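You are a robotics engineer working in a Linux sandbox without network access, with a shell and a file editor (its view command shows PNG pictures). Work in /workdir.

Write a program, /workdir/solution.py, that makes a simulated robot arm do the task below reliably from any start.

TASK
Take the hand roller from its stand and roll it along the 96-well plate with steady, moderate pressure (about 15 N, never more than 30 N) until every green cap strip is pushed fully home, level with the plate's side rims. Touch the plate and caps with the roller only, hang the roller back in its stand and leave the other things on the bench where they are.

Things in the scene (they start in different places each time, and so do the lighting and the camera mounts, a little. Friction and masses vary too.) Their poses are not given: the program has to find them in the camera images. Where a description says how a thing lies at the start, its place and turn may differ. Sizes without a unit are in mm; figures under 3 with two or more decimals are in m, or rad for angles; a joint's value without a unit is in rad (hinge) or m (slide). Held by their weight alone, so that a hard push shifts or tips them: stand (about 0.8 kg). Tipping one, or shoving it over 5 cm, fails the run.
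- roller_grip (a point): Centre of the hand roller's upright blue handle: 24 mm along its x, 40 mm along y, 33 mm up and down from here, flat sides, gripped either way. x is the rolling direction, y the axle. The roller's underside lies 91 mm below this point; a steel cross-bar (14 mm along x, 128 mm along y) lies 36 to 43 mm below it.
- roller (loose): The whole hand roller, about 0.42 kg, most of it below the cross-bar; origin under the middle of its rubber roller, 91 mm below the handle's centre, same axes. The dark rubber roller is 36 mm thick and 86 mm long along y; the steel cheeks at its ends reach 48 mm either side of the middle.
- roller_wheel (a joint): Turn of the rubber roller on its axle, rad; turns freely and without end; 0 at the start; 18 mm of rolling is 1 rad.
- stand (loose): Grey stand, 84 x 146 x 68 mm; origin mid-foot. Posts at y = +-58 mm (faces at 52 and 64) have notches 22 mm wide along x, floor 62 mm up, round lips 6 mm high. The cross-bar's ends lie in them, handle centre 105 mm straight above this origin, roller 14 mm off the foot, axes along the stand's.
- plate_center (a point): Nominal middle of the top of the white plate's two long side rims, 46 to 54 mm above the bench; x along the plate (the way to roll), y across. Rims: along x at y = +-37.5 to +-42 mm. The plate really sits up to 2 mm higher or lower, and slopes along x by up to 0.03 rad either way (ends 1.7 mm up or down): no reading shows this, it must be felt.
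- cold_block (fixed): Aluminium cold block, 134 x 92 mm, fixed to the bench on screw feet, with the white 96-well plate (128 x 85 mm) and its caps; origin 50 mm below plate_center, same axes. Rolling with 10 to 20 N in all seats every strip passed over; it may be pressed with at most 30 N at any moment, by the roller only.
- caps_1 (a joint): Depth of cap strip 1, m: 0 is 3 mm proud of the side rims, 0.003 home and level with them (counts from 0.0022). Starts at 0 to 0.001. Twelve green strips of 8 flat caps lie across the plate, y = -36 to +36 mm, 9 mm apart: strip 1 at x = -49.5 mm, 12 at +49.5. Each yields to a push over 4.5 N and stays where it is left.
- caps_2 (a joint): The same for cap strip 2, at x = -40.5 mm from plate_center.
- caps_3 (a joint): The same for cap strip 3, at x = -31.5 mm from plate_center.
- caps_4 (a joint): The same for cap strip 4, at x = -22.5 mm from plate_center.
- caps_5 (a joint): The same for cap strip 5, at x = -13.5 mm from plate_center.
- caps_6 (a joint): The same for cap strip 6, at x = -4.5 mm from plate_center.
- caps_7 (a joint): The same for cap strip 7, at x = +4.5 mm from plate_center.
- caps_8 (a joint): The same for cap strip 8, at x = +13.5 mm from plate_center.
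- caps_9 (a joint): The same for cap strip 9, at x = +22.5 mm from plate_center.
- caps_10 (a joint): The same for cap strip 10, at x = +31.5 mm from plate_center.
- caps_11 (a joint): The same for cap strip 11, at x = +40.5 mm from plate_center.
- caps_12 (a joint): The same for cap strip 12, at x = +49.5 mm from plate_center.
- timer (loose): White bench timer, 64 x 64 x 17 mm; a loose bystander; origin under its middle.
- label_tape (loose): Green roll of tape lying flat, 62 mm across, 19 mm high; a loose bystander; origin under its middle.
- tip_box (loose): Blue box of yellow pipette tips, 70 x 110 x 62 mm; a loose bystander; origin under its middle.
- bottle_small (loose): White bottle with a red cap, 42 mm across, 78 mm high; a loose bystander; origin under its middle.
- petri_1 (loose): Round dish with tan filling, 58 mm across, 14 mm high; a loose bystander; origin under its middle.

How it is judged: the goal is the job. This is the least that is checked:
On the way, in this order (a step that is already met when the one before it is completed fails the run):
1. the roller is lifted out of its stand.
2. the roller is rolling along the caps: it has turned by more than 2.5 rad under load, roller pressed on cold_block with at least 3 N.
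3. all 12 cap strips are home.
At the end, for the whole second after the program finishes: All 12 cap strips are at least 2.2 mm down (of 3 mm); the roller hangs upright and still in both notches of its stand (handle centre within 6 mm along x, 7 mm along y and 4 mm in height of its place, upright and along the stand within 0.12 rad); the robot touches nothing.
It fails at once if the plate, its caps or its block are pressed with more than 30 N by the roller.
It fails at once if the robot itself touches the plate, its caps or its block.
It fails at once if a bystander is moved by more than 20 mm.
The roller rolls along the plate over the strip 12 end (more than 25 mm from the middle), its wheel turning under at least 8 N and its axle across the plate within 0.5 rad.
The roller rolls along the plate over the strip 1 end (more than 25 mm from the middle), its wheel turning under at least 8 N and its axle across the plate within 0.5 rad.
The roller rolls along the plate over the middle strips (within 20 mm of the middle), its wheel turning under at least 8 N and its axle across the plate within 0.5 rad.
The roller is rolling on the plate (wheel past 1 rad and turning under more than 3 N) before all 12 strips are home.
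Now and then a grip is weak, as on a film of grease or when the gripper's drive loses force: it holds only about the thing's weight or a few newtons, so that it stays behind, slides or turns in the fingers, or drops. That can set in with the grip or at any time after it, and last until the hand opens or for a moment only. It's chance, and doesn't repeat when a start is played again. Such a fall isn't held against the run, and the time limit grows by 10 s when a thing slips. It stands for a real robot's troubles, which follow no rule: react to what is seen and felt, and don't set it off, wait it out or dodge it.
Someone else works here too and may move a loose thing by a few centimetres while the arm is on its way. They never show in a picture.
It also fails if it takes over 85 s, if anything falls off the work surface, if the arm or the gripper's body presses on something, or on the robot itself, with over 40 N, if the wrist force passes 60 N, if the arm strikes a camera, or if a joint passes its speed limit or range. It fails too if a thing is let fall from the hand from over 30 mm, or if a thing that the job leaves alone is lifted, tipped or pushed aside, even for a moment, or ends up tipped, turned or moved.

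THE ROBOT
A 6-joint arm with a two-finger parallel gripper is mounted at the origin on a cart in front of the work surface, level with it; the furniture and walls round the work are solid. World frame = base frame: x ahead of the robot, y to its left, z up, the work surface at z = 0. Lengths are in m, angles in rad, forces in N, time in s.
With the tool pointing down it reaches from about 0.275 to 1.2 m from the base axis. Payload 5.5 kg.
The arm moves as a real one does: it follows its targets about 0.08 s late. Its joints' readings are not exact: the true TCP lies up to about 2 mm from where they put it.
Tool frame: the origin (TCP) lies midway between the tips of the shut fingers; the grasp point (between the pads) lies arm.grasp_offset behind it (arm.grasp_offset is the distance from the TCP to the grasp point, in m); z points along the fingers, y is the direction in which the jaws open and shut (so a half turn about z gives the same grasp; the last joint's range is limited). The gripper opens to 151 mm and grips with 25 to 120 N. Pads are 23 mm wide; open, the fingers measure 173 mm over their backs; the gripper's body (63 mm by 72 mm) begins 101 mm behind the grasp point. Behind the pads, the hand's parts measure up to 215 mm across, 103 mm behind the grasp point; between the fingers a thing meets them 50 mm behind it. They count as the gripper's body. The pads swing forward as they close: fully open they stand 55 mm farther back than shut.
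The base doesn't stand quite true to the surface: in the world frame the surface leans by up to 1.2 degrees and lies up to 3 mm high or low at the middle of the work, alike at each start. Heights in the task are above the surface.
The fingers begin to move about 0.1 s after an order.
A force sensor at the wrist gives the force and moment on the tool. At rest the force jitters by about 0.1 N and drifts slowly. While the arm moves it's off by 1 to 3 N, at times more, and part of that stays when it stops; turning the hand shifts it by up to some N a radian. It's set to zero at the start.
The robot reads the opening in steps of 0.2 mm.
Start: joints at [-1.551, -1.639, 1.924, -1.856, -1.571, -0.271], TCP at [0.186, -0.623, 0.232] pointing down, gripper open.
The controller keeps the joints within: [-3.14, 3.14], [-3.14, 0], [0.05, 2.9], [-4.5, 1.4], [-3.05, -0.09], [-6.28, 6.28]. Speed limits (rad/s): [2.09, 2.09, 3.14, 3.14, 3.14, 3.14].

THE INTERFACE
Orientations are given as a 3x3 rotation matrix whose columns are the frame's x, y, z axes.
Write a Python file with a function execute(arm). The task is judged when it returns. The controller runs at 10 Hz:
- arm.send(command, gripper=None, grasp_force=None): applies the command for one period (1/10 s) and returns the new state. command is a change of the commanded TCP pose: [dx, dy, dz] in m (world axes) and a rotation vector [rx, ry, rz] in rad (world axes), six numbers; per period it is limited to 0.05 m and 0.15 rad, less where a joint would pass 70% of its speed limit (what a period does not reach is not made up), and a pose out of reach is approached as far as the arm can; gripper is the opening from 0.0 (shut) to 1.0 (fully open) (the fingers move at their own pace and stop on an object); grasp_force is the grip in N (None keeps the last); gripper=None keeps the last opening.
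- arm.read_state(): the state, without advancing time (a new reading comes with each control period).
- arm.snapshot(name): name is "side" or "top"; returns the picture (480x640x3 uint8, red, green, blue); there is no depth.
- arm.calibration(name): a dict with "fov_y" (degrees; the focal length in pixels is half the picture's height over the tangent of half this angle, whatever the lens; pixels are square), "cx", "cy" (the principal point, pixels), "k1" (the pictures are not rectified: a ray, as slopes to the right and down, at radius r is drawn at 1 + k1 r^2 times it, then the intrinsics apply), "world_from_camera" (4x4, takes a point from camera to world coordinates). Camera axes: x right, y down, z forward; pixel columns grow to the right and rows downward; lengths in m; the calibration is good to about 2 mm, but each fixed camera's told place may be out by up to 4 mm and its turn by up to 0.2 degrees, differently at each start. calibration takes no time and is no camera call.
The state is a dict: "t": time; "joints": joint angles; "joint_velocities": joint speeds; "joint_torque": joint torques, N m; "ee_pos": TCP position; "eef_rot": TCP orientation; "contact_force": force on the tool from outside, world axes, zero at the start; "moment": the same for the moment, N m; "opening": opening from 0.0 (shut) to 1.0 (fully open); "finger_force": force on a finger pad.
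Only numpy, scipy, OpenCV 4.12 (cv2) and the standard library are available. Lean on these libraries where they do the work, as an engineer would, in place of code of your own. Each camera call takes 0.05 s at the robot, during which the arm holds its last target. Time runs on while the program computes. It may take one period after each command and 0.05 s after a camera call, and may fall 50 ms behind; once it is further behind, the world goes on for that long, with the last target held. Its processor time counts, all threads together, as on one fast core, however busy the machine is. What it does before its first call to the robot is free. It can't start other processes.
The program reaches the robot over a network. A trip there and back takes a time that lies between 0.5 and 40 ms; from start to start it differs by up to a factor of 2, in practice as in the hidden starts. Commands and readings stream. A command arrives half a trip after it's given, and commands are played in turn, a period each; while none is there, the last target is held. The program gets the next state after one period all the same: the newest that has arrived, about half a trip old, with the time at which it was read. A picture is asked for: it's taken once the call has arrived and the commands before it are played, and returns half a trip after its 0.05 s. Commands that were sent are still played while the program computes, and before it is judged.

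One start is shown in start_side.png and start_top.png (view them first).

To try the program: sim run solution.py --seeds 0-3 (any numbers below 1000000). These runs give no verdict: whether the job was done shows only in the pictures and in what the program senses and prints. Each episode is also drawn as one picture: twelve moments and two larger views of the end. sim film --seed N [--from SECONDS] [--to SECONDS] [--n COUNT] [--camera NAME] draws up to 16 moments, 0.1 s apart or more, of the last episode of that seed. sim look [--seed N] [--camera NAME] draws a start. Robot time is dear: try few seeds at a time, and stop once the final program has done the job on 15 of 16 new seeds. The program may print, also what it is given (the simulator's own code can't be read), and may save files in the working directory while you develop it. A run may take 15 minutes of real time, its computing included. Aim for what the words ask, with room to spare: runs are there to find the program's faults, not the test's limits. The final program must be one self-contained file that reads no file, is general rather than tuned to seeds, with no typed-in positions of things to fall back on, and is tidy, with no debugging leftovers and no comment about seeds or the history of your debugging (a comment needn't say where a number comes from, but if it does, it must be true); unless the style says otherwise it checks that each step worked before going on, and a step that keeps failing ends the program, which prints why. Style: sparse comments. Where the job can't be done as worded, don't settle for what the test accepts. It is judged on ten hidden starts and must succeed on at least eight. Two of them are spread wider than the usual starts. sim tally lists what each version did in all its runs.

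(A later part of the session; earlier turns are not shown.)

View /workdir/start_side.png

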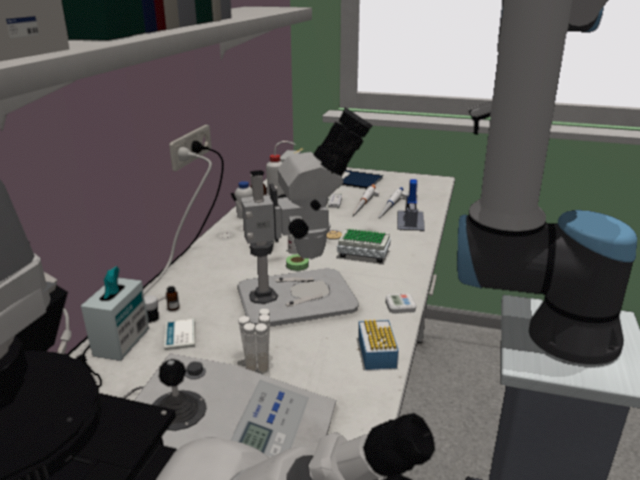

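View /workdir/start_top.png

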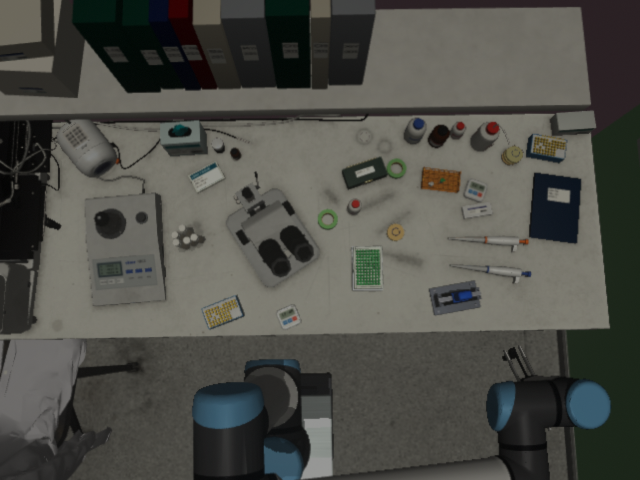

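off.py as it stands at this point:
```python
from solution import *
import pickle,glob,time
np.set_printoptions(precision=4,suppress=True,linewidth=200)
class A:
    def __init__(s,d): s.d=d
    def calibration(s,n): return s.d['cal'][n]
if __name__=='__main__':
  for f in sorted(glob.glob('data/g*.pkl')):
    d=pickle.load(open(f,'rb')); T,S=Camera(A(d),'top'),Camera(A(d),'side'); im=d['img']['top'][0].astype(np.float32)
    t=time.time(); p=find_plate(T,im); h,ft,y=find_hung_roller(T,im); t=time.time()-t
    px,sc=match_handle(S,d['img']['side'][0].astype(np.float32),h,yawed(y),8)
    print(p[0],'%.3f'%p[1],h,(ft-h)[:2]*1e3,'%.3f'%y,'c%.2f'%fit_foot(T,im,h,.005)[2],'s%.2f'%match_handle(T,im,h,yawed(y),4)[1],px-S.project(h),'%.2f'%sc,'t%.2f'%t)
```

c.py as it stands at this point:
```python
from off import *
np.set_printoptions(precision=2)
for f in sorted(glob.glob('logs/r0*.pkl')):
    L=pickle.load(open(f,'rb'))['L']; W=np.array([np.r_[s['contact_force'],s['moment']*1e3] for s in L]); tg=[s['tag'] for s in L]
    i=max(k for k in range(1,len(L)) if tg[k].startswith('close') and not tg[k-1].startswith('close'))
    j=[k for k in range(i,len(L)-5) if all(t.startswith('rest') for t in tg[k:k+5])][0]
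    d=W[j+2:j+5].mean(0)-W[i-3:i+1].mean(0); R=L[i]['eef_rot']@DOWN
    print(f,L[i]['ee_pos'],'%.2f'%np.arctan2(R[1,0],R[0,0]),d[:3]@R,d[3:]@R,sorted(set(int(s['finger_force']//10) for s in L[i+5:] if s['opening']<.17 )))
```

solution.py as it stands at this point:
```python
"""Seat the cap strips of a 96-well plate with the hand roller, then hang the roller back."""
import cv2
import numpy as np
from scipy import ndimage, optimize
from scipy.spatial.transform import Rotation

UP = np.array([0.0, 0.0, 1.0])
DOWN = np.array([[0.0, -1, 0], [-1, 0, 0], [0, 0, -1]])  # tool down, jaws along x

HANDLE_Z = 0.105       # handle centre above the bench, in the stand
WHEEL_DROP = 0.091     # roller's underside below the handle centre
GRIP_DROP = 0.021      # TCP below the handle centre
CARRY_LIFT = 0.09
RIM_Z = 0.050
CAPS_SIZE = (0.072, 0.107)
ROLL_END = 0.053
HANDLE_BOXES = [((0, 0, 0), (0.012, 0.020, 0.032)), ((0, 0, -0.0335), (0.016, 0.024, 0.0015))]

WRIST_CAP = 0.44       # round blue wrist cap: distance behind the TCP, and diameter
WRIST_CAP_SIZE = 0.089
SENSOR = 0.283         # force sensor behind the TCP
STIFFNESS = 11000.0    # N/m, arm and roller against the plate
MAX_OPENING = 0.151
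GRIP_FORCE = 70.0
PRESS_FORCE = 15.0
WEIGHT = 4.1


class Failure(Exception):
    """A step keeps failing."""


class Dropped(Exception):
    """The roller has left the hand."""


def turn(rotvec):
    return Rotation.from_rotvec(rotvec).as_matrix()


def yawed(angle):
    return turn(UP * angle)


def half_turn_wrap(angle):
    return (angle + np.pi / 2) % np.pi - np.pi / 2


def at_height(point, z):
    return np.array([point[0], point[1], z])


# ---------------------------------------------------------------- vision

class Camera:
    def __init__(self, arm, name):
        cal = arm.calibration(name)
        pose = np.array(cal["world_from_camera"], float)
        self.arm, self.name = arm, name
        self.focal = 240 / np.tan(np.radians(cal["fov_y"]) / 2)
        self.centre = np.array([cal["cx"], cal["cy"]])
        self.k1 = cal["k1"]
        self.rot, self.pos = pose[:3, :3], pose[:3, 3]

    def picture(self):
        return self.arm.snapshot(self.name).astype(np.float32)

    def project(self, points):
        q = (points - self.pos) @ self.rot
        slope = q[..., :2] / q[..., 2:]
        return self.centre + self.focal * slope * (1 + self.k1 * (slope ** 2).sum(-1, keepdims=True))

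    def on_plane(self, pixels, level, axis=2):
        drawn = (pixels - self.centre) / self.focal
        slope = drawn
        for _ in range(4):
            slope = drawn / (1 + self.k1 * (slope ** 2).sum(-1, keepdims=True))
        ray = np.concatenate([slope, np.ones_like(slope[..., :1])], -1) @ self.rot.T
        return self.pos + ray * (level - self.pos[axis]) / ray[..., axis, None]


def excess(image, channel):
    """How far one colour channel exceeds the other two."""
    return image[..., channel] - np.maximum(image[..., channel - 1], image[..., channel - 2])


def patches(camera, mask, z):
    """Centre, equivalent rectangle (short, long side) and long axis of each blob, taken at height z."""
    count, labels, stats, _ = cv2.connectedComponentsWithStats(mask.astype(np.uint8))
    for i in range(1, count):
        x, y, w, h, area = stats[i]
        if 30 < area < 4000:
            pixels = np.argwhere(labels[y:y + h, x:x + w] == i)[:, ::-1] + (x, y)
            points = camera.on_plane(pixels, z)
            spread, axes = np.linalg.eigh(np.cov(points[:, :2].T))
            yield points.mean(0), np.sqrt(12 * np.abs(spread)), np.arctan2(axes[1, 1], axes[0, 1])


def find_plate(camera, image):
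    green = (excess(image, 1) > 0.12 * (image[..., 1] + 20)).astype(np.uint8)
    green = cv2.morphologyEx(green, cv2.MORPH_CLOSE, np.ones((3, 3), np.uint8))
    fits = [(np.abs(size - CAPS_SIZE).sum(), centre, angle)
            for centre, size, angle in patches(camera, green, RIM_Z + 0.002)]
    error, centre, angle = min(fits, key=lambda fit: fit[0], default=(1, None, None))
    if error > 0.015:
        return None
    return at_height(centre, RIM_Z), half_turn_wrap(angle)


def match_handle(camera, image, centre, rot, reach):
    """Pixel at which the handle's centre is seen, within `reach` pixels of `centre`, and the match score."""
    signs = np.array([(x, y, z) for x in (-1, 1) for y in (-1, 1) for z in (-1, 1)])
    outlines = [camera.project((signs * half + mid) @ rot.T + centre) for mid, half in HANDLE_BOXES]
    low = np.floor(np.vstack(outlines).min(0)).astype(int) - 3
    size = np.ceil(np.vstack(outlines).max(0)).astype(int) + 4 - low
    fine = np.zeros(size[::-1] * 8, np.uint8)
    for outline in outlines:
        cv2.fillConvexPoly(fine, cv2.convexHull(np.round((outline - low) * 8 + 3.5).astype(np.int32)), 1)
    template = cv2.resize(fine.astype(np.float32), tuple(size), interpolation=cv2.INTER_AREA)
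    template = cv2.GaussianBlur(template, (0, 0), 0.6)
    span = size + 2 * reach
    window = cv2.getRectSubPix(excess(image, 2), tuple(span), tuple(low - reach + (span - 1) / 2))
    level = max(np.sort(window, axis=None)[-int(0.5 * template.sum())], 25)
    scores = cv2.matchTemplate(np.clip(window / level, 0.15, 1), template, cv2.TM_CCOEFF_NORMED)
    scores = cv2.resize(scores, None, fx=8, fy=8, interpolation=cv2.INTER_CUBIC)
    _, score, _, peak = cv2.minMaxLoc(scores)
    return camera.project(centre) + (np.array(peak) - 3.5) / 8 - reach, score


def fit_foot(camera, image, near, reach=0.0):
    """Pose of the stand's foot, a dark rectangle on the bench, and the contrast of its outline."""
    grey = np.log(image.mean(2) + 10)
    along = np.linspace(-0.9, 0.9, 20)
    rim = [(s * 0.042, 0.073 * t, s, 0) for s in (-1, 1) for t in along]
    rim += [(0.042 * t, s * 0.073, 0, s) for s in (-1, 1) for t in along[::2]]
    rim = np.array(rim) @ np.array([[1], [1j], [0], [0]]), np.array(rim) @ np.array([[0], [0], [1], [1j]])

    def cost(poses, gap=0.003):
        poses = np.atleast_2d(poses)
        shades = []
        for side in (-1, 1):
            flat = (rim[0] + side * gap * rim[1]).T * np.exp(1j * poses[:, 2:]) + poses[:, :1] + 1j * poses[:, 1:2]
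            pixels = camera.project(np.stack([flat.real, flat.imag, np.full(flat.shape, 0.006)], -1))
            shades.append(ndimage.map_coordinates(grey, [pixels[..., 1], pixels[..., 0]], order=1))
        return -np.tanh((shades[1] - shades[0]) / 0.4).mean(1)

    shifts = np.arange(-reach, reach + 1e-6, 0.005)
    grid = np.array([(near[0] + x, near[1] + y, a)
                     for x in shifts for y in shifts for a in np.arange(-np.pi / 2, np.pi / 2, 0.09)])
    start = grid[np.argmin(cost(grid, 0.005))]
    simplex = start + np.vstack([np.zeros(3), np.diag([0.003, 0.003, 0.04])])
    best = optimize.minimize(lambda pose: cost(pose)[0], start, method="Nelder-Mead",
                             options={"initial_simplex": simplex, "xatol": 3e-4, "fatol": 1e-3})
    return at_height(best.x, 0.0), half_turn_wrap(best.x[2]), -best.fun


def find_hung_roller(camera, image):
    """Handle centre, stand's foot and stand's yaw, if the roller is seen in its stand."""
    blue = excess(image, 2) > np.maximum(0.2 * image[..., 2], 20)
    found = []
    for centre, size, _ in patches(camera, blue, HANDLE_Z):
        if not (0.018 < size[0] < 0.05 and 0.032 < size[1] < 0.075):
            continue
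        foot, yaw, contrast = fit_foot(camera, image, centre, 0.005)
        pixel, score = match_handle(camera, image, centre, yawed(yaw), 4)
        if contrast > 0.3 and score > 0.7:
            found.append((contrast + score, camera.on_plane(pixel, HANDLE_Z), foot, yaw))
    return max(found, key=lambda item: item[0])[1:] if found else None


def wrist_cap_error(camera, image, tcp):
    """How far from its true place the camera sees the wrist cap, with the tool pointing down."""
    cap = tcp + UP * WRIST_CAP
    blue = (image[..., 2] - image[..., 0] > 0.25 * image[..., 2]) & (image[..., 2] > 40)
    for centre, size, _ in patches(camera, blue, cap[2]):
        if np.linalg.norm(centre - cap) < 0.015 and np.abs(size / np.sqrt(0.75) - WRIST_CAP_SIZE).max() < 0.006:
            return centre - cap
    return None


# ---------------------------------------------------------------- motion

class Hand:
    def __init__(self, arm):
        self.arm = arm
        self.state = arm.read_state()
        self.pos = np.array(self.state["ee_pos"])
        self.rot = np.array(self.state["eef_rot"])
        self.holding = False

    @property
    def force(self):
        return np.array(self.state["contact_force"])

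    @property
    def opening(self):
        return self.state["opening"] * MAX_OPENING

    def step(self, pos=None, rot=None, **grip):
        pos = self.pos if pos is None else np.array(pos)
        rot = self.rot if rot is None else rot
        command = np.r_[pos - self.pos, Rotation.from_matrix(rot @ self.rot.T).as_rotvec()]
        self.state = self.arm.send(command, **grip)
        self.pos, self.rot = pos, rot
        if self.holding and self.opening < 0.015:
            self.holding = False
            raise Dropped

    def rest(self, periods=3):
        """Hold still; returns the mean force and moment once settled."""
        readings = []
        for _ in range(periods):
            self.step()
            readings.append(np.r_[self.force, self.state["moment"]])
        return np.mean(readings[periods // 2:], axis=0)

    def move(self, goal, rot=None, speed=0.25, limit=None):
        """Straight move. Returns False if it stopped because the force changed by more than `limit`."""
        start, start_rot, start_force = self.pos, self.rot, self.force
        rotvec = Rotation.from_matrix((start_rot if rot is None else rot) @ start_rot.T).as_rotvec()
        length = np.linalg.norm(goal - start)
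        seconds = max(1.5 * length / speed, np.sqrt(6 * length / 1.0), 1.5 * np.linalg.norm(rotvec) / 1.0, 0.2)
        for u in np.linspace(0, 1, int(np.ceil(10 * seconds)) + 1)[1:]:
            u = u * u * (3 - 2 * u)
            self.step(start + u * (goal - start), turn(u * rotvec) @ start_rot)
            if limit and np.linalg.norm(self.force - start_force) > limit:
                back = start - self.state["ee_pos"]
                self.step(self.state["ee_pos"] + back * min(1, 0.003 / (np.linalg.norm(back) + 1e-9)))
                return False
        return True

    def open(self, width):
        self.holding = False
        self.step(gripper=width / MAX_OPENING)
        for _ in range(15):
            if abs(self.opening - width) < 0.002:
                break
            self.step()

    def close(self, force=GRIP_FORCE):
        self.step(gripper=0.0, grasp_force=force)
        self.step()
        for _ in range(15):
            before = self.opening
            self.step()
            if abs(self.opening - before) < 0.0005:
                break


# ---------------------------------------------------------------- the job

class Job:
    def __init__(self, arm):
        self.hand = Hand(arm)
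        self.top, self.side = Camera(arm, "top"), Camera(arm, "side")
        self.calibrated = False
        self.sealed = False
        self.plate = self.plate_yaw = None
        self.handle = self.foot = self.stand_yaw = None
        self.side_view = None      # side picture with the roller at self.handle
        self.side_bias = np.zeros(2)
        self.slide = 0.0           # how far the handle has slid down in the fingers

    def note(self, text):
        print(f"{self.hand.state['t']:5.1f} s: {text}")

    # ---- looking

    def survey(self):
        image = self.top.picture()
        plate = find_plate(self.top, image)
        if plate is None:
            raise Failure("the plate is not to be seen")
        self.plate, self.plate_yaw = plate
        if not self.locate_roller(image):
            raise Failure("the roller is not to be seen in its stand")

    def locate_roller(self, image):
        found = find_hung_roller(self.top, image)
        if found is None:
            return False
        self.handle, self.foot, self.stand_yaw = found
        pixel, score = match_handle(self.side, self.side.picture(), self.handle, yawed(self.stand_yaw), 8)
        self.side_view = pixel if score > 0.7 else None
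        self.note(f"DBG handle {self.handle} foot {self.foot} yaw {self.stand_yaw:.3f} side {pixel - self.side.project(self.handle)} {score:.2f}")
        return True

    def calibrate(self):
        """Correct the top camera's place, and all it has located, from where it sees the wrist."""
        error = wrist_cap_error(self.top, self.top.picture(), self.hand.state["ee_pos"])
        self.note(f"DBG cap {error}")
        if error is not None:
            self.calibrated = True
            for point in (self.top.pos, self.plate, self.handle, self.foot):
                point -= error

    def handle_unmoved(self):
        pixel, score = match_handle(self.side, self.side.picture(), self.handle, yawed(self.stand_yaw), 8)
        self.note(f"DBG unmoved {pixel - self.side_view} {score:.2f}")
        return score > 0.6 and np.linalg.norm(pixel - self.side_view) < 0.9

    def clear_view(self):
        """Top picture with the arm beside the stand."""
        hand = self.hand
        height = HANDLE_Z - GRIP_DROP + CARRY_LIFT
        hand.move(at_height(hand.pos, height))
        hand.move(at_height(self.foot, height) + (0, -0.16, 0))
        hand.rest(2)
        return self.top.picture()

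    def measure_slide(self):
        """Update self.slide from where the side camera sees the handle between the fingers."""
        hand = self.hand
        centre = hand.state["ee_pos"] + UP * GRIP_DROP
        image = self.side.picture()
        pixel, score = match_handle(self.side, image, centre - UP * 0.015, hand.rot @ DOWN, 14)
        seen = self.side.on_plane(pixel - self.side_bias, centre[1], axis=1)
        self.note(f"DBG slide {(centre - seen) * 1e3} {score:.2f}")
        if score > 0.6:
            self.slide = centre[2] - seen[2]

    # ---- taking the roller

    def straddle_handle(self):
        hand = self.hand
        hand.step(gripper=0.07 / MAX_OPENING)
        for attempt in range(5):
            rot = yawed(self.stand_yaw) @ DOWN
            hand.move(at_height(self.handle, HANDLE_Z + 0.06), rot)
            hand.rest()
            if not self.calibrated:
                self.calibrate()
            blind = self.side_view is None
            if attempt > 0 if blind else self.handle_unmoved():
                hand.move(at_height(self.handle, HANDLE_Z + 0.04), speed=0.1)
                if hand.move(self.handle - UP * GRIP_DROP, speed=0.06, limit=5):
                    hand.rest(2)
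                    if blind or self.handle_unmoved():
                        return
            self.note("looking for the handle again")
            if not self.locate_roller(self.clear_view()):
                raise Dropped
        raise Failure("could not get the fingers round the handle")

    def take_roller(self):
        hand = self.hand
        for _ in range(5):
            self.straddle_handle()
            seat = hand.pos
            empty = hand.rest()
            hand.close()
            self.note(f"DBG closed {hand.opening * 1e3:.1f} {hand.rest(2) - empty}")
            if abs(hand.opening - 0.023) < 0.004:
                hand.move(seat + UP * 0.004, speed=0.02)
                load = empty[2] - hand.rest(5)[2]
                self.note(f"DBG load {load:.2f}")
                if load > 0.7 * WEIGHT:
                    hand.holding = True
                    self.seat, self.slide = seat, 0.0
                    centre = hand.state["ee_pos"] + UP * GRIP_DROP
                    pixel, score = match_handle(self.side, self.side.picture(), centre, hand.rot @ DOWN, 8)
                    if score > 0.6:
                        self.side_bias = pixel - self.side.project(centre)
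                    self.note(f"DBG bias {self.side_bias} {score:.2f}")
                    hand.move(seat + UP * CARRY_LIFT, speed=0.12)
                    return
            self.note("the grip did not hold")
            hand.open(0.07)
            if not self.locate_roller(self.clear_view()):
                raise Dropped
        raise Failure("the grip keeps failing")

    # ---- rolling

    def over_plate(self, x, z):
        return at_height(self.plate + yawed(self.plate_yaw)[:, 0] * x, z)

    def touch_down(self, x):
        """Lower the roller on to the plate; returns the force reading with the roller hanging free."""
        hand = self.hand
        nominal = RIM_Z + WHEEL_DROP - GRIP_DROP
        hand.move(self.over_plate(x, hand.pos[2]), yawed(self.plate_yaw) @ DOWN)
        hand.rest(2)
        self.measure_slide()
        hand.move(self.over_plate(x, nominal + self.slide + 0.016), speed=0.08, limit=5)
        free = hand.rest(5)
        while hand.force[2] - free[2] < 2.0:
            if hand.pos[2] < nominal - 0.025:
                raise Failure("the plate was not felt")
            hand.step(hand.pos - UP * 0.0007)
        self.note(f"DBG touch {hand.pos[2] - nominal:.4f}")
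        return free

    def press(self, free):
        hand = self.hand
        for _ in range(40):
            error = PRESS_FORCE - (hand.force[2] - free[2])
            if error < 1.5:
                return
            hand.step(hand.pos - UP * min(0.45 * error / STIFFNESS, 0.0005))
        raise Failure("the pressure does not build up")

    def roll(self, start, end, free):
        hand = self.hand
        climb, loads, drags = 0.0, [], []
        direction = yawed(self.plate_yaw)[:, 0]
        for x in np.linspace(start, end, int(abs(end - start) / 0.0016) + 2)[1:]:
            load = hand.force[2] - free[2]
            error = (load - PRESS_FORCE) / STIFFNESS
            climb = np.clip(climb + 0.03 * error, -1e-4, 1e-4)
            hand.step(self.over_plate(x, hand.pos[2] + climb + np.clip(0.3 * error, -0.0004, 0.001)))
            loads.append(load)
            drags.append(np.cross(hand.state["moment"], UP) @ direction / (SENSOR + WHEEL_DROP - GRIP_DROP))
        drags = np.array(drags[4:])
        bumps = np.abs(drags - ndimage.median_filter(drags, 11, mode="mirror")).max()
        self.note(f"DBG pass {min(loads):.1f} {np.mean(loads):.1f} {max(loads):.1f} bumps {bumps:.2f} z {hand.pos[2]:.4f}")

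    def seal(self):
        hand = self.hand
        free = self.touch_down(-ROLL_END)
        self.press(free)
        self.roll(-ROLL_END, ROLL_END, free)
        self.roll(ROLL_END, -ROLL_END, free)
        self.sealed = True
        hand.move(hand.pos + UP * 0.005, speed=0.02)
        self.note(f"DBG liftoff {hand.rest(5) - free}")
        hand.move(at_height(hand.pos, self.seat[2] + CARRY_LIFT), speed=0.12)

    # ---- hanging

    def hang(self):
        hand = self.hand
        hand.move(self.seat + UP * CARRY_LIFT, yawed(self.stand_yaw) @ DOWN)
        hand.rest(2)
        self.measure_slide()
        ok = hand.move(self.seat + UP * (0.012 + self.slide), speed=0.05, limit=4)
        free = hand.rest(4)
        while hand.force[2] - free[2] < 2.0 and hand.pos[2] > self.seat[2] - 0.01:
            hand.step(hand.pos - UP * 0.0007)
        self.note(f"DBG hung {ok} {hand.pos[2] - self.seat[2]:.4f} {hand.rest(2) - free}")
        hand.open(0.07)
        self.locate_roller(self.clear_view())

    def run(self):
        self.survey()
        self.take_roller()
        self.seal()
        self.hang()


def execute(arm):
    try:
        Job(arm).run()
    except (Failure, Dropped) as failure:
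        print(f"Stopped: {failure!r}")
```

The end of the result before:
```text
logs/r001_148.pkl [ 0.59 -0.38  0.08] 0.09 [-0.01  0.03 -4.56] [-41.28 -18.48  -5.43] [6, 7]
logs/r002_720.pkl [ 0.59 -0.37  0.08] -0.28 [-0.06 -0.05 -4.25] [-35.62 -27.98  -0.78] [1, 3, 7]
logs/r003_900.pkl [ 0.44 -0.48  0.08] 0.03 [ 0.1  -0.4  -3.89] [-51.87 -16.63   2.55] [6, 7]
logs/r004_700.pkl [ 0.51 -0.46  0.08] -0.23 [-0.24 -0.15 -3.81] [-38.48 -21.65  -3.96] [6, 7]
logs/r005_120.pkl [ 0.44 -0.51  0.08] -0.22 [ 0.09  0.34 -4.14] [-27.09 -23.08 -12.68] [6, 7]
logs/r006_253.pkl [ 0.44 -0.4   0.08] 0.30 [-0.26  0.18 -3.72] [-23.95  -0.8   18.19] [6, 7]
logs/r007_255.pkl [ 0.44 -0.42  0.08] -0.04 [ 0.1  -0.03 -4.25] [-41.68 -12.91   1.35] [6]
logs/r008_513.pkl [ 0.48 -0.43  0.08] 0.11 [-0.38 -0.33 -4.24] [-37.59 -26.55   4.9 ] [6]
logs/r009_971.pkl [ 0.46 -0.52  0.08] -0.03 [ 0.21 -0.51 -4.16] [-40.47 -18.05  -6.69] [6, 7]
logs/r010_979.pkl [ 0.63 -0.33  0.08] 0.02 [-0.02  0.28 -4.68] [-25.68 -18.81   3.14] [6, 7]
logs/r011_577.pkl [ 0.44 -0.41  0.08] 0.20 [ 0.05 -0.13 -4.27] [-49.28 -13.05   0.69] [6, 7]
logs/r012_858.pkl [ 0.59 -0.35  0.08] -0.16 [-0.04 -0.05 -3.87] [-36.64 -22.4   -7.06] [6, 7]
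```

```bash
cd /workdir; cat > edit.py <<'E'
s=open('solution.py').read()
head=s[:s.index('# ---------------------------------------------------------------- motion')]
head=head.replace('''CARRY_LIFT = 0.09
RIM_Z = 0.050
''','''AXLE_DROP = 0.073
SEAT_Z = HANDLE_Z - GRIP_DROP
CARRY_Z = SEAT_Z + 0.076
RIM_Z = 0.050
ON_RIM_Z = RIM_Z + WHEEL_DROP - GRIP_DROP
''')
head=head.replace('''HANDLE_BOXES =''','''CORNERS = np.array([(x, y, z) for x in (-1, 1) for y in (-1, 1) for z in (-1, 1)])
HANDLE_BOXES =''')
head=head.replace('''    signs = np.array([(x, y, z) for x in (-1, 1) for y in (-1, 1) for z in (-1, 1)])
''','').replace('signs * half','CORNERS * half')
head=head.replace('GRIP_FORCE = 70.0','GRIP_FORCE = 80.0').replace('MAX_OPENING = 0.151','MAX_OPENING = 0.151\nWIDE = 0.09')
head=head.replace('''    """The roller has left the hand."""
''','''    """The roller has left the hand, or is not in its stand."""


class Slipped(Exception):
    """The grip has given way while the roller stands on the plate."""
''')
head=head.replace('''    scores = cv2.resize(scores, None, fx=8, fy=8, interpolation=cv2.INTER_CUBIC)
    _, score, _, peak = cv2.minMaxLoc(scores)
    return camera.project(centre) + (np.array(peak) - 3.5) / 8 - reach, score
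''','''    _, score, _, (u, v) = cv2.minMaxLoc(scores[1:-1, 1:-1])
    lines = scores[v + 1, u:u + 3], scores[v:v + 3, u + 1]
    vertex = [np.clip((c - a) / (2 * max(2 * b - a - c, 1e-6)), -1, 1) for a, b, c in lines]
    return camera.project(centre) + (u + 1, v + 1) + vertex - reach, score
''')
head=head.replace('''    rim = [(s * 0.042, 0.073 * t, s, 0) for s in (-1, 1) for t in along]
    rim += [(0.042 * t, s * 0.073, 0, s) for s in (-1, 1) for t in along[::2]]
    rim = np.array(rim) @ np.array([[1], [1j], [0], [0]]), np.array(rim) @ np.array([[0], [0], [1], [1j]])
''','''    edge = [(s * 0.042 + 0.073j * t, s) for s in (-1, 1) for t in along]
    edge += [(0.042 * t + 0.073j * s, 1j * s) for s in (-1, 1) for t in along[::2]]
    points, normals = np.array(edge).T
''').replace("(rim[0] + side * gap * rim[1]).T *","(points + side * gap * normals) *")
head=head.replace('''def wrist_cap_error(''','''def find_lying_roller(camera, image, support):
    """Pixels of a fallen roller's handle and wheel; support(point) is the height of what lies under a point."""
    grey = image.mean(2)
    for centre, size, angle in patches(camera, handle_mask(image), 0.03):
        if not (0.028 < size[0] < 0.06 and 0.045 < size[1] < 0.09):
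            continue
        for heading in (angle, angle + np.pi):
            guess = centre - yawed(heading)[:, 0] * AXLE_DROP
            black = np.median(cv2.getRectSubPix(grey, (7, 7), tuple(camera.project(guess))))
            for wheel, wheel_size, axle in patches(camera, grey < black + 12, 0.03):
                if (np.linalg.norm(wheel - guess) < 0.02 and np.abs(wheel_size - (0.034, 0.086)).max() < 0.012
                        and abs(np.cos(axle - heading)) < 0.35):
                    wheel = camera.on_plane(camera.project(wheel), support(wheel) + 0.018)
                    handle = camera.on_plane(camera.project(centre), wheel[2] - 0.004)
                    pixel, score = match_handle(camera, image, handle, roller_axes(handle, wheel), 4)
                    if score > 0.7:
                        return camera.on_plane(pixel, handle[2]), wheel
    return None


def roller_axes(handle, wheel):
    """Orientation of a lying roller whose axle is level, x pointing upward."""
    z = unit(handle - wheel)
    y = unit(np.cross(z, UP))
    return np.column_stack([np.cross(y, z), y, z])


def wrist_cap_error(''').replace('''"""Pixels of a fallen roller's handle and wheel;''','''"""Handle and wheel centres of a fallen roller;''')
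head=head.replace('''    blue = excess(image, 2) > np.maximum(0.2 * image[..., 2], 20)
    found = []
    for centre, size, _ in patches(camera, blue, HANDLE_Z):''','''    found = []
    for centre, size, _ in patches(camera, handle_mask(image), HANDLE_Z):''')
head=head.replace('''def patches(''','''def handle_mask(image):
    blue = (excess(image, 2) > np.maximum(0.2 * image[..., 2], 20)).astype(np.uint8)
    return cv2.morphologyEx(blue, cv2.MORPH_CLOSE, np.ones((3, 3), np.uint8))


def patches(''')
head=head.replace('''def at_height(''','''def unit(vector):
    return vector / np.linalg.norm(vector)


def at_height(''')
body='''# ---------------------------------------------------------------- motion

class Hand:
    def __init__(self, arm):
        self.arm = arm
        self.state = arm.read_state()
        self.pos, self.rot = self.tcp, np.array(self.state["eef_rot"])
        self.grip = 0.0        # force ordered on the roller, 0 when it is not held
        self.weak = False      # the pads have lost force since they closed

    @property
    def tcp(self):
        return np.array(self.state["ee_pos"])

    @property
    def force(self):
        return np.array(self.state["contact_force"])

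    @property
    def opening(self):
        return self.state["opening"] * MAX_OPENING

    def facing(self, rot):
        """Of `rot` and its half turn about the fingers, the one nearer to the present orientation."""
        return rot if rot[:, 1] @ self.rot[:, 1] >= 0 else rot * (-1, -1, 1)

    def down(self, yaw):
        return self.facing(yawed(yaw) @ DOWN)

    def step(self, pos=None, rot=None, **fingers):
        pos = self.pos if pos is None else pos
        rot = self.rot if rot is None else rot
        command = np.r_[pos - self.pos, Rotation.from_matrix(rot @ self.rot.T).as_rotvec()]
        self.state = self.arm.send(command, **fingers)
        self.pos, self.rot = pos, rot
        if self.grip:
            self.weak |= self.state["finger_force"] < 0.7 * self.grip
            if self.opening < 0.015:
                self.grip = 0.0
                raise Dropped

    def rest(self, periods=3):
        """Hold still; returns the mean force and moment once settled."""
        readings = []
        for _ in range(periods):
            self.step()
            readings.append(np.r_[self.force, self.state["moment"]])
        return np.mean(readings[periods // 2:], axis=0)

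    def move(self, goal, rot=None, speed=0.28, limit=np.inf, abort=lambda: False):
        """Straight move. Returns False if cut short by `abort` or a change of force over `limit`."""
        start, start_rot, start_force = self.pos, self.rot, self.force
        rot = start_rot if rot is None else rot
        swing = Rotation.align_vectors(rot[:, 2], start_rot[:, 2])[0].as_rotvec()
        twist = Rotation.from_matrix((turn(swing) @ start_rot).T @ rot).as_rotvec()
        length = np.linalg.norm(goal - start)
        seconds = max(1.5 * length / speed, np.sqrt(6 * length), 0.2,
                      2.5 * np.linalg.norm(swing), 1.3 * np.linalg.norm(twist))
        for u in np.linspace(0, 1, int(np.ceil(10 * seconds)) + 1)[1:]:
            u = u * u * (3 - 2 * u)
            self.step(start + u * (goal - start), turn(u * swing) @ start_rot @ turn(u * twist))
            if np.linalg.norm(self.force - start_force) > limit:
                self.step(self.tcp + 0.002 * unit(start - goal))
                return False
            if abort():
                return False
        return True

    def reach(self, goal, rot):
        """A long move, making up whatever the joints' speed limits held back."""
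        for _ in range(3):
            self.move(goal, rot)
            self.rest(3)
            actual = np.array(self.state["eef_rot"])
            if np.linalg.norm(self.tcp - goal) < 0.002 and np.abs(actual - rot).max() < 0.01:
                return
            self.pos, self.rot = self.tcp, actual
        raise Failure("a pose is out of the arm's reach")

    def feel_down(self, floor, free, stride=0.0008):
        """Lower until the upward force exceeds `free` by 2 N; returns whether it did above `floor`."""
        while self.force[2] - free < 2.0:
            if self.pos[2] < floor:
                return False
            self.step(self.pos - UP * stride)
        self.step(self.pos + UP * stride / 2)
        return True

    def open(self, width):
        self.grip = 0.0
        self.step(gripper=width / MAX_OPENING)
        for _ in range(15):
            if abs(self.opening - width) < 0.001:
                break
            self.step()

    def close(self, width, force):
        """Shut the fingers; returns whether they stopped on something `width` thick."""
        self.step(gripper=0.0, grasp_force=force)
        self.step()
        for _ in range(15):
            before = self.opening
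            self.step()
            if abs(self.opening - before) < 0.0005:
                break
        self.weak = False
        self.grip = force if abs(self.opening - width + 0.0015) < 0.004 else 0.0
        return bool(self.grip)


# ---------------------------------------------------------------- the job

class Job:
    def __init__(self, arm):
        self.hand = Hand(arm)
        self.home = self.hand.pos
        self.top, self.side = Camera(arm, "top"), Camera(arm, "side")
        self.calibrated = False
        self.plate = self.plate_yaw = None
        self.handle = self.foot = self.stand_yaw = None
        self.seat = None              # TCP position that hangs the roller in the notches
        self.handle_pixel = None      # the hanging handle in the side picture, None if hidden
        self.stand_view = None        # side picture of the empty stand under the hand
        self.side_bias = np.zeros(2)
        self.slide = 0.0              # how far the handle has slid down in the fingers
        self.hanging_force = 0.0      # vertical reading with the roller hanging free
        self.centred_moment = None    # moment of the roller's weight when gripped in the middle
        self.on_rim_z = ON_RIM_Z      # TCP height with a properly held roller on the plate
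        self.roll_x = -ROLL_END
        self.sealed = False

    def note(self, text):
        print(f"{self.hand.state['t']:5.1f} s: {text}")

    # ---- looking

    def survey(self):
        image = self.top.picture()
        plate = find_plate(self.top, image)
        if plate is None:
            raise Failure("the plate is not to be seen")
        self.plate, self.plate_yaw = plate
        if not self.locate_roller(image):
            raise Failure("the roller is not to be seen in its stand")

    def locate_roller(self, image):
        found = find_hung_roller(self.top, image)
        if found is None:
            return False
        self.handle, self.foot, self.stand_yaw = found
        pixel, score = match_handle(self.side, self.side.picture(), self.handle, yawed(self.stand_yaw), 9)
        self.handle_pixel = pixel if score > 0.75 else None
        self.note(f"DBG handle {self.handle} off {self.handle_offset() * 1e3} yaw {self.stand_yaw:.3f} side {score:.2f}")
        return True

    def handle_offset(self):
        return (self.handle - self.foot)[:2] @ yawed(self.stand_yaw)[:2, :2]

    def locate_stand(self, image):
        """Find the empty stand; the seat follows it if it has moved."""
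        foot, yaw, contrast = fit_foot(self.top, image, self.foot, 0.06)
        self.note(f"DBG stand {(foot - self.foot) * 1e3} {yaw - self.stand_yaw:.3f} {contrast:.2f}")
        if contrast < 0.25:
            raise Failure("the stand is not to be seen")
        if np.linalg.norm(foot - self.foot) > 0.002 or abs(yaw - self.stand_yaw) > 0.03:
            self.note("the stand has moved")
            self.seat = foot + yawed(half_turn_wrap(yaw - self.stand_yaw)) @ (self.seat - self.foot)
            self.foot, self.stand_yaw = foot, yaw

    def calibrate(self):
        """Correct the top camera's place, and all it has located, from where it sees the wrist."""
        error = wrist_cap_error(self.top, self.top.picture(), self.hand.tcp)
        self.note(f"DBG cap {error}")
        if error is not None:
            self.calibrated = True
            for point in (self.top.pos, self.plate, self.handle, self.foot):
                point -= error

    def handle_unmoved(self):
        pixel, score = match_handle(self.side, self.side.picture(), self.handle, yawed(self.stand_yaw), 9)
        self.note(f"DBG unmoved {pixel - self.handle_pixel} {score:.2f}")
        return score > 0.6 and np.linalg.norm(pixel - self.handle_pixel) < 1.1

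    def stand_unmoved(self):
        outline = (CORNERS * (0.042, 0.073, 0.02) + UP * 0.02) @ yawed(self.stand_yaw).T + self.foot
        region = np.zeros(self.stand_view.shape[:2], np.uint8)
        cv2.fillConvexPoly(region, cv2.convexHull((self.side.project(outline) + self.side_bias).astype(np.int32)), 1)
        before, now = (np.log(view.mean(2)[region > 0] + 20) for view in (self.stand_view, self.side.picture()))
        self.note(f"DBG standdiff {np.mean(np.abs(now - before) > 0.15):.3f}")
        return np.mean(np.abs(now - before) > 0.15) < 0.025

    def clear_view(self):
        """Top picture with the arm beside the stand."""
        hand = self.hand
        hand.move(at_height(hand.pos, max(hand.pos[2], CARRY_Z)))
        hand.move(at_height(self.foot, CARRY_Z + 0.015) - (0, 0.17, 0))
        hand.rest(2)
        return self.top.picture()

    def match_held_handle(self, below, reach):
        centre = self.hand.tcp + UP * GRIP_DROP
        return centre, *match_handle(self.side, self.side.picture(), centre - UP * below, self.hand.rot @ DOWN, reach)

    def measure_slide(self):
        """Update self.slide from where the side camera sees the handle; returns whether it did see it."""
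        centre, pixel, score = self.match_held_handle(0.018, 17)
        seen = self.side.on_plane(pixel - self.side_bias, centre[1], axis=1)
        self.note(f"DBG slide {(centre - seen) * 1e3} {score:.2f}")
        if score > 0.7:
            self.slide = centre[2] - seen[2]
        return score > 0.7

    def slipped(self):
        return self.hand.weak or abs(self.slide) > 0.006

    # ---- gripping

    def try_grip(self, pos):
        """Grip the upright handle and lift it a little; returns the moment of its weight, or None."""
        hand = self.hand
        hand.move(pos, speed=0.03, limit=5)
        empty = hand.rest(4)
        if not hand.close(0.024, GRIP_FORCE):
            return None
        hand.move(hand.pos + UP * 0.004, speed=0.02)
        loaded = hand.rest(5)
        self.note(f"DBG grip {loaded - empty} {hand.state['finger_force']:.0f}")
        if hand.weak or empty[2] - loaded[2] < 0.65 * WEIGHT:
            return None
        self.slide, self.hanging_force = 0.0, loaded[2]
        return (loaded - empty)[3:]

    def loosen(self, attempt):
        """Open just enough to let go, the fingers still keeping the handle upright."""
        if not self.hand.weak:
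            self.hand.feel_down(self.hand.pos[2] - 0.006, self.hanging_force)
        self.hand.open(0.028 + 0.003 * attempt)

    def straddle_handle(self):
        hand = self.hand
        hand.step(gripper=WIDE / MAX_OPENING)
        for attempt in range(5):
            hand.move(at_height(self.handle, CARRY_Z), hand.down(self.stand_yaw))
            hand.rest()
            if not self.calibrated:
                self.calibrate()
            hidden = self.handle_pixel is None
            if attempt > 0 if hidden else self.handle_unmoved():
                hand.move(at_height(self.handle, HANDLE_Z + 0.035), speed=0.1)
                if hand.move(at_height(self.handle, SEAT_Z), speed=0.07, limit=5):
                    hand.rest(2)
                    if hidden or self.handle_unmoved():
                        return
            self.note("looking for the handle again")
            if not self.locate_roller(self.clear_view()):
                raise Dropped
        raise Failure("could not get the fingers round the handle")

    def grip_in_stand(self):
        hand = self.hand
        for _ in range(3):
            self.straddle_handle()
            centred = np.abs(self.handle_offset()).max() < 0.003
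            self.seat = at_height(self.handle if centred else self.foot, SEAT_Z)
            for attempt in range(3):
                self.centred_moment = self.try_grip(at_height(self.handle, SEAT_Z))
                if self.centred_moment is not None:
                    centre, pixel, score = self.match_held_handle(0.0, 9)
                    if score > 0.7:
                        self.side_bias = pixel - self.side.project(centre)
                    return
                if not hand.grip:
                    break
                self.note("the grip does not hold in the stand: gripping again")
                hand.open(0.028 + 0.01 * attempt)
            hand.open(WIDE)
            if not self.locate_roller(self.clear_view()):
                raise Dropped
        raise Failure("the grip keeps failing in the stand")

    def regrip_on_plate(self):
        """Take a fresh, centred grip on the roller as it stands on the plate."""
        hand = self.hand
        self.note("the grip has given way: gripping again on the plate")
        pos = at_height(hand.pos, self.on_rim_z)
        along, across = yawed(self.plate_yaw).T[:2]
        for attempt in range(5):
            self.loosen(min(attempt, 2))
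            moment = self.try_grip(pos)
            if not hand.grip:
                raise Dropped
            if moment is not None:
                off_centre = (self.centred_moment - moment) @ along / WEIGHT
                self.note(f"DBG off centre {off_centre * 1e3:.1f}")
                if abs(off_centre) < 0.004 or attempt >= 2:
                    return
                pos = pos + across * np.clip(off_centre, -0.02, 0.02)
        raise Failure("the grip keeps failing on the plate")

    def carry(self, goal, yaw):
        """Lift and cross over. Returns False, still above the starting place, if the grip gives way there."""
        hand = self.hand
        start, rot = at_height(hand.pos, CARRY_Z), hand.rot
        if hand.move(start, speed=0.15, abort=lambda: hand.weak):
            hand.rest(1)
            if not self.sealed:
                self.stand_view = self.side.picture()
            self.measure_slide()
        if self.slipped():
            return False
        if hand.move(at_height(goal, CARRY_Z), hand.down(yaw),
                     abort=lambda: hand.weak and np.linalg.norm(hand.pos - start) < 0.04):
            hand.rest(2)
            return True
        hand.move(start, rot)
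        return False

    # ---- rolling

    def over_plate(self, x, z):
        return at_height(self.plate + yawed(self.plate_yaw)[:, 0] * x, z)

    def touch_down(self, clearance):
        """Set the roller on the plate, feeling for it over the last `clearance`."""
        hand = self.hand
        if self.measure_slide() or not hand.weak:
            height = self.on_rim_z + self.slide + clearance
            if height < hand.pos[2] and not hand.weak:
                hand.move(at_height(hand.pos, height), speed=0.1, abort=lambda: hand.weak)
        reading = hand.rest(4)[2]
        if not self.slipped():
            self.hanging_force = reading
        if not hand.feel_down(ON_RIM_Z - 0.016, self.hanging_force):
            raise Failure("the plate was not felt under the roller")
        self.note(f"DBG touch {hand.pos[2] - ON_RIM_Z:.4f}")
        if self.slipped() or hand.pos[2] > ON_RIM_Z + 0.015:
            raise Slipped
        self.on_rim_z = hand.tcp[2] - self.slide

    def load(self):
        if self.hand.weak:
            raise Slipped
        return self.hand.force[2] - self.hanging_force

    def press(self):
        hand = self.hand
        floor = hand.pos[2] - 0.007
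        while (error := PRESS_FORCE - self.load()) > 1.5:
            if hand.pos[2] < floor:
                raise Slipped
            hand.step(hand.pos - UP * min(0.45 * error / STIFFNESS, 0.0005))

    def roll_to(self, end):
        """Roll under constant load. Returns True if the pass was a whole one and met no proud strip."""
        hand = self.hand
        along = yawed(self.plate_yaw)[:, 0]
        length = abs(end - self.roll_x)
        climb, loads, drags = 0.0, [], []
        for self.roll_x in np.linspace(self.roll_x, end, int(length / 0.0017) + 2)[1:]:
            loads.append(self.load())
            drags.append(np.cross(hand.state["moment"], UP) @ along / (SENSOR + WHEEL_DROP - GRIP_DROP))
            if len(loads) >= 4 and max(loads[-4:]) < PRESS_FORCE - 3.5:
                raise Slipped
            if abs(loads[-1] - PRESS_FORCE) < 2:
                self.on_rim_z = hand.tcp[2] - self.slide
            error = (loads[-1] - PRESS_FORCE) / STIFFNESS
            climb = np.clip(climb + 0.03 * error, -1e-4, 1e-4)
            hand.step(self.over_plate(self.roll_x, hand.pos[2] + climb + np.clip(0.3 * error, -0.0003, 0.001)))
        if length < 1.9 * ROLL_END:
            return False
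        bump = np.abs(drags - ndimage.median_filter(drags, 11, mode="mirror"))[2:].max()
        self.note(f"pass at {min(loads):.1f} to {max(loads):.1f} N, largest bump {bump:.2f} N")
        return bump < 0.5 and min(loads) > 10

    def seal(self):
        """Roll to and fro until a whole pass runs smooth, then carry the roller to its stand."""
        hand = self.hand
        end, passes, clearance = ROLL_END, 0, 0.014
        for _ in range(6):
            try:
                self.touch_down(clearance)
                while not self.sealed:
                    self.press()
                    if passes == 6:
                        break
                    self.sealed = self.roll_to(end)
                    end, passes = -end, passes + 1
                hand.move(hand.pos + UP * 0.005, speed=0.03)
                if hand.weak or hand.rest(3)[2] - self.hanging_force > 0.6 * WEIGHT:
                    raise Slipped
                if self.carry(self.seat, self.stand_yaw):
                    return
                clearance = 0.008
            except Slipped:
                self.regrip_on_plate()
                hand.move(self.over_plate(self.roll_x, hand.pos[2] + 0.003), speed=0.04, limit=5)
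                clearance = 0.008
        raise Failure("the roller keeps slipping on the plate")

    # ---- hanging up

    def lower_into_stand(self, offset, upright_hand):
        """Lower the roller at the seat plus `offset`; returns how far above the seat it is stopped, and the moment."""
        hand = self.hand
        place = self.seat + yawed(self.stand_yaw) @ offset
        level = place[2] + self.slide
        hand.move(at_height(place, hand.pos[2]), speed=0.05)
        if hand.pos[2] > level + 0.062 and not hand.weak:
            hand.move(at_height(place, level + 0.061), speed=0.1)
        free = hand.rest(3)
        if hand.weak and free[2] - self.hanging_force > 2:
            return 0.0, np.zeros(3)
        # The cheeks pass the posts' tops slowly, and the cross-bar the lips.
        stopped = hand.feel_down(level + 0.040, free[2], 0.0014)
        if not stopped:
            if hand.pos[2] > level + 0.012:
                hand.move(at_height(place, level + 0.011), speed=0.04, limit=3)
            if not hand.feel_down(level - 0.012, free[2]):
                raise Failure("the stand was not felt under the roller")
        moment = hand.rest(2)[3:] - free[3:]
        if upright_hand and hand.pos[2] > level + 0.0035 and not self.measure_slide() and hand.weak:
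            return 0.0, moment
        return hand.tcp[2] - place[2] - self.slide, moment

    def hang(self, upright_hand=True):
        """From above the stand, seat the cross-bar in the notches and let go."""
        hand = self.hand
        offset = np.zeros(3)
        for _ in range(4):
            height, moment = self.lower_into_stand(offset, upright_hand)
            self.note(f"DBG lowered {height * 1e3:.1f} {moment}")
            if height < 0.02:
                break
            self.note("the roller has come down on a post")
            hand.move(hand.pos + UP * 0.004, speed=0.03)
            offset[1] -= 0.005 * np.sign(moment @ yawed(self.stand_yaw)[:, 0])
        else:
            raise Failure("the roller does not go between the posts")
        if height > 0.0035:
            self.note("feeling for the notches")
            lift = at_height(self.seat, hand.pos[2] + 0.009)
            found = [(height - 0.0015, 0.0)]
            for x in (0.005, -0.005):
                hand.move(at_height(hand.pos, lift[2]), speed=0.04)
                found.append((self.lower_into_stand(offset + (x, 0, 0), upright_hand)[0], x))
            self.note(f"DBG found {found}")
            if min(found)[1] != x:
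                hand.move(at_height(hand.pos, lift[2]), speed=0.04)
                self.lower_into_stand(offset + (min(found)[1], 0, 0), upright_hand)
        hand.open(WIDE if upright_hand else 0.06)

    def return_roller(self):
        if not self.hand.weak and not self.stand_unmoved():
            self.locate_stand(self.clear_view())
            self.hand.move(at_height(self.seat, CARRY_Z), self.hand.down(self.stand_yaw))
            self.hand.rest(2)
        self.measure_slide()
        self.hang()

    # ---- after a fall

    def support(self, point):
        x, y, _ = np.abs((point - self.plate) @ yawed(self.plate_yaw))
        return RIM_Z + 0.002 if x < 0.066 and y < 0.046 else 0.0

    def hand_fits(self, tcp, rot):
        """Whether the half-open hand at this pose keeps clear of the plate and the stand."""
        sections = [(0.003, 0.012, 0.038), (0.02, 0.012, 0.038), (0.04, 0.014, 0.052),
                    (0.06, 0.02, 0.062), (0.09, 0.02, 0.056), (0.12, 0.035, 0.04)]
        points = np.array([(i * half_x, j * half_y, -back) for back, half_x, half_y in sections
                           for i in (-1, 0, 1) for j in np.linspace(-1, 1, 7)]) @ rot.T + tcp
        solids = [(self.plate, self.plate_yaw, (0.071, 0.050), RIM_Z + 0.008),
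                  (self.foot, self.stand_yaw, (0.044, 0.075), 0.009)]
        solids += [(self.foot + yawed(self.stand_yaw)[:, 1] * y, self.stand_yaw, (0.021, 0.009), 0.072)
                   for y in (-0.058, 0.058)]
        for centre, yaw, half, top in solids:
            inside = (np.abs((points - centre) @ yawed(yaw))[:, :2] < half).all(1)
            if (inside & (points[:, 2] < top)).any():
                return False
        return points[:, 2].min() > 0.004

    def locate_fallen(self, image):
        found = find_lying_roller(self.top, image, self.support)
        if found is None:
            raise Failure("the roller has fallen and is not to be seen lying flat")
        handle, wheel = found
        pixel, score = match_handle(self.side, self.side.picture(), handle, roller_axes(handle, wheel), 18)
        ray = self.top.on_plane(self.top.project(handle), np.arange(0.012, 0.1, 0.001)[:, None])
        misses = np.linalg.norm(self.side.project(ray) + self.side_bias - pixel, axis=1)
        seen = ray[np.argmin(misses)]
        self.note(f"DBG fallen {handle} {wheel} {seen} {score:.2f} {misses.min():.1f} {np.linalg.norm(handle - wheel):.4f}")
        if score > 0.8 and misses.min() < 3 and abs(seen[2] - handle[2]) > 0.008:
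            handle = seen
        if abs(np.linalg.norm(handle - wheel) - AXLE_DROP) > 0.006:
            raise Failure("the roller has fallen and lies too crookedly to be picked up")
        return handle, roller_axes(handle, wheel)

    def plan_pick_up(self, handle, axes):
        """TCP and tool orientation, in the roller's frame, of a slanting grip across the handle's width."""
        for depth in (-0.002, 0.002, 0.006):
            for along in (0.005, 0.016):
                for slant in np.radians((55, 45, 62)):
                    back = np.array([np.sin(slant), 0, np.cos(slant)])
                    grasp = np.column_stack([np.cross((0, 1, 0), -back), (0, 1, 0), -back])
                    tcp = np.array([depth, 0, along])
                    if (axes @ back)[2] > 0.6 and self.hand_fits(handle + axes @ tcp, axes @ grasp):
                        return tcp, axes.T @ self.hand.facing(axes @ grasp)
        raise Failure("the roller has fallen where the hand cannot get at it")

    def pick_up_and_hang(self, image):
        """Pick up the lying roller with a slanting hand, right it and hang it in the stand."""
        hand = self.hand
        self.locate_stand(image)
        handle, axes = self.locate_fallen(image)
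        tcp, grasp = self.plan_pick_up(handle, axes)
        goal, rot = handle + axes @ tcp, axes @ grasp
        self.note(f"DBG plan {tcp} {grasp[:, 2]}")
        hand.step(gripper=0.058 / MAX_OPENING)
        hand.reach(at_height(goal - rot[:, 2] * 0.05, 0.2), rot)
        hand.move(goal - rot[:, 2] * 0.05)
        hand.rest(2)
        if not hand.move(goal, speed=0.03, limit=5):
            raise Dropped
        empty = hand.rest(3)[2]
        if not hand.close(0.04, 120.0):
            raise Dropped
        hand.move(hand.pos + UP * 0.015, speed=0.03)
        if empty - hand.rest(4)[2] < 0.65 * WEIGHT or hand.weak:
            hand.move(goal, speed=0.015, limit=6)
            raise Dropped
        hand.move(at_height(hand.pos, 0.21), speed=0.2)

        # Upright, with the wrist leaning toward the robot.
        upright = yawed(self.stand_yaw + np.pi)
        self.seat, self.slide = at_height(self.foot, HANDLE_Z) + upright @ tcp, 0.0
        hand.reach(at_height(self.seat, 0.21), upright @ grasp)
        self.hanging_force = hand.force[2]
        self.hang(upright_hand=False)
        hand.move(hand.pos - hand.rot[:, 2] * 0.05, speed=0.1)

    def withdraw(self):
        """Let go and return to the starting place; returns a top picture of the whole bench."""
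        hand = self.hand
        if hand.opening > 0.015:
            hand.open(max(hand.opening, 0.05))
        hand.move(at_height(hand.pos, self.home[2]), speed=0.2)
        hand.reach(self.home, hand.down(0.0))
        return self.top.picture()

    def recover(self):
        for _ in range(4):
            try:
                image = self.withdraw()
                if self.locate_roller(image):
                    return
                self.note("picking up the fallen roller")
                self.pick_up_and_hang(image)
            except Dropped:
                self.note("the roller was not held")
        raise Failure("the fallen roller could not be brought back to its stand")

    # ---- the whole job

    def hangs_well(self):
        return (np.abs(self.handle_offset()) < (0.0055, 0.006)).all()

    def run(self):
        self.survey()
        for _ in range(5):
            try:
                self.grip_in_stand()
                rolling = not self.sealed and self.carry(self.over_plate(self.roll_x, 0.0), self.plate_yaw)
                if rolling:
                    self.seal()
                    self.return_roller()
                else:
                    self.measure_slide()
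                    self.hang()
                if not self.locate_roller(self.clear_view()):
                    raise Dropped
                if rolling and not self.sealed:
                    raise Failure("some strips still stand proud after repeated passes")
            except Dropped:
                self.note("the roller is out of the hand")
                self.recover()
            if self.sealed and self.hangs_well():
                self.note("all strips are home and the roller hangs in its stand")
                return
        raise Failure("the roller keeps slipping or hanging askew")


def execute(arm):
    try:
        Job(arm).run()
    except Failure as failure:
        print(f"Stopped: {failure}.")
'''
open('solution.py','w').write(head+body)
E
cp solution.py v1.py; python3 edit.py; python3 off.py; cat > c.py <<'E'
from off import *
for f in sorted(glob.glob('logs/r00[789]*')+glob.glob('logs/r01[012]*')):
    d=pickle.load(open(f,'rb')); a=A(d); a.read_state=lambda:d['L'][0]; a.snapshot=lambda n:d['I'][0 if n=='top' else 1][2]
    J=Job(a); print(f); J.survey(); J.seat=J.foot
    J.top.pos-=0; J.side_bias=J.handle_pixel-J.side.project(J.handle) if J.handle_pixel is not None else np.zeros(2)
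    a.snapshot=lambda n:d['I'][-2 if n=='top' else -1][2]
    try:
        t=time.time(); im=J.top.picture(); print('hung',find_hung_roller(J.top,im)); J.locate_stand(im); h,ax=J.locate_fallen(im); print(J.plan_pick_up(h,ax)[0],time.time()-t)
    except Failure as e: print(e)
E
python3 c.py
```

```text
[ 0.5038 -0.271   0.05  ] -0.236 [ 0.4383 -0.4559  0.105 ] [-0.0294 -0.8668] 0.256 c0.59 s0.95 [0.8567 1.0505] 0.92 t0.08
[ 0.4878 -0.2312  0.05  ] 0.229 [ 0.5867 -0.3654  0.105 ] [-0.2001  0.2944] -0.282 c0.76 s0.92 [ 0.2095 -2.4715] 0.88 t0.03
[ 0.4752 -0.2677  0.05  ] -0.201 [ 0.5885 -0.3757  0.105 ] [-0.0903 -1.654 ] 0.094 c0.52 s0.92 [-0.8421  1.0851] 0.90 t0.05
[ 0.4562 -0.2775  0.05  ] 0.043 [ 0.5104 -0.4611  0.105 ] [ 1.2393 -0.3015] -0.232 c0.52 s0.94 [ 0.7858 -2.6303] 0.85 t0.05
[ 0.5124 -0.2437  0.05  ] -0.104 [ 0.4407 -0.4006  0.105 ] [ 1.2073 -0.2566] 0.297 c0.68 s0.93 [-0.9805 -1.1306] 0.87 t0.03
[ 0.5199 -0.2577  0.05  ] -0.215 [ 0.434  -0.4799  0.105 ] [0.3591 0.4197] 0.026 c0.56 s0.92 [-2.8392 -0.6636] 0.89 t0.03
[ 0.4954 -0.2696  0.05  ] -0.061 [ 0.4443 -0.5153  0.105 ] [0.1367 0.53  ] -0.220 c0.53 s0.90 [ 1.1373 -0.9665] 0.90 t0.03
[ 0.5038 -0.2386  0.05  ] -0.136 [ 0.4358 -0.5269  0.105 ] [1.7626 1.326 ] -0.014 c0.71 s0.91 [ 0.9415 -1.9672] 0.89 t0.03
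[ 0.5261 -0.2689  0.05  ] 0.146 [ 0.5674 -0.407   0.105 ] [-0.3431 -0.3579] -0.030 c0.64 s0.92 [0.2579 1.4885] 0.86 t0.05
[ 0.4741 -0.2354  0.05  ] 0.141 [ 0.5213 -0.4035  0.105 ] [ 1.3749 -0.6009] -0.021 c0.61 s0.91 [ 0.5858 -3.4999] 0.86 t0.03
[ 0.5259 -0.2713  0.05  ] -0.190 [ 0.4726 -0.4507  0.105 ] [1.1356 0.8143] 0.270 c0.66 s0.92 [-0.3169 -0.1949] 0.90 t0.03
[ 0.4541 -0.2606  0.05  ] -0.225 [ 0.5575 -0.4363  0.105 ] [-0.8313 -1.9659] 0.089 c0.63 s0.94 [-4.89   -2.5285] 0.92 t0.03
logs/r007_255.pkl
  0.2 s: DBG handle [ 0.4388 -0.429   0.105 ] off [-1.4624 -1.1134] yaw -0.040 side 0.91
hung None
  0.2 s: DBG stand [-0.3051  1.0995  0.    ] -0.003 0.53
the roller has fallen and is not to be seen lying flat
logs/r008_513.pkl
  0.2 s: DBG handle [ 0.4817 -0.4225  0.105 ] off [-0.2553 -0.9553] yaw 0.110 side 0.91
hung None
  0.2 s: DBG stand [-0.1712 -1.172   0.    ] 0.014 0.51
the roller has fallen and is not to be seen lying flat
logs/r009_971.pkl
  0.2 s: DBG handle [ 0.4538 -0.5185  0.105 ] off [0.0519 4.3191] yaw -0.026 side 0.89
hung None
  0.2 s: DBG stand [-0.0976 -3.182   0.    ] 0.006 0.58
  0.2 s: the stand has moved
  0.2 s: DBG fallen [ 0.3992 -0.3559  0.014 ] [ 0.4703 -0.3707  0.018 ] [ 0.3992 -0.3559  0.014 ] 0.90 0.2 0.0727
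[-0.002  0.     0.005] 0.5094339847564697
logs/r010_979.pkl
  0.2 s: DBG handle [ 0.6222 -0.3338  0.105 ] off [-0.5654  0.6504] yaw 0.022 side 0.86
hung None
  0.2 s: DBG stand [-0.1682 -0.5624  0.    ] -0.003 0.49
  0.2 s: DBG fallen [ 0.4525 -0.311   0.066 ] [ 0.524  -0.3068  0.07  ] [ 0.4526 -0.3112  0.064 ] 0.91 0.1 0.0717
[-0.002  0.     0.005] 0.5052070617675781
logs/r011_577.pkl
  0.2 s: DBG handle [ 0.4395 -0.3981  0.105 ] off [-0.01    1.1894] yaw 0.197 side 0.89
hung None
  0.2 s: DBG stand [-0.6318  0.0706  0.    ] 0.009 0.64
the roller has fallen and is not to be seen lying flat
logs/r012_858.pkl
  0.2 s: DBG handle [ 0.581  -0.3462  0.105 ] off [1.3171 1.9375] yaw -0.163 side 0.87
hung (array([ 0.5312, -0.4473,  0.105 ]), array([ 0.5314, -0.4382,  0.    ]), np.float64(1.4512430488678785))
  0.2 s: DBG stand [-1.9677  0.247   0.    ] -0.009 0.43
the roller has fallen and is not to be seen lying flat
```

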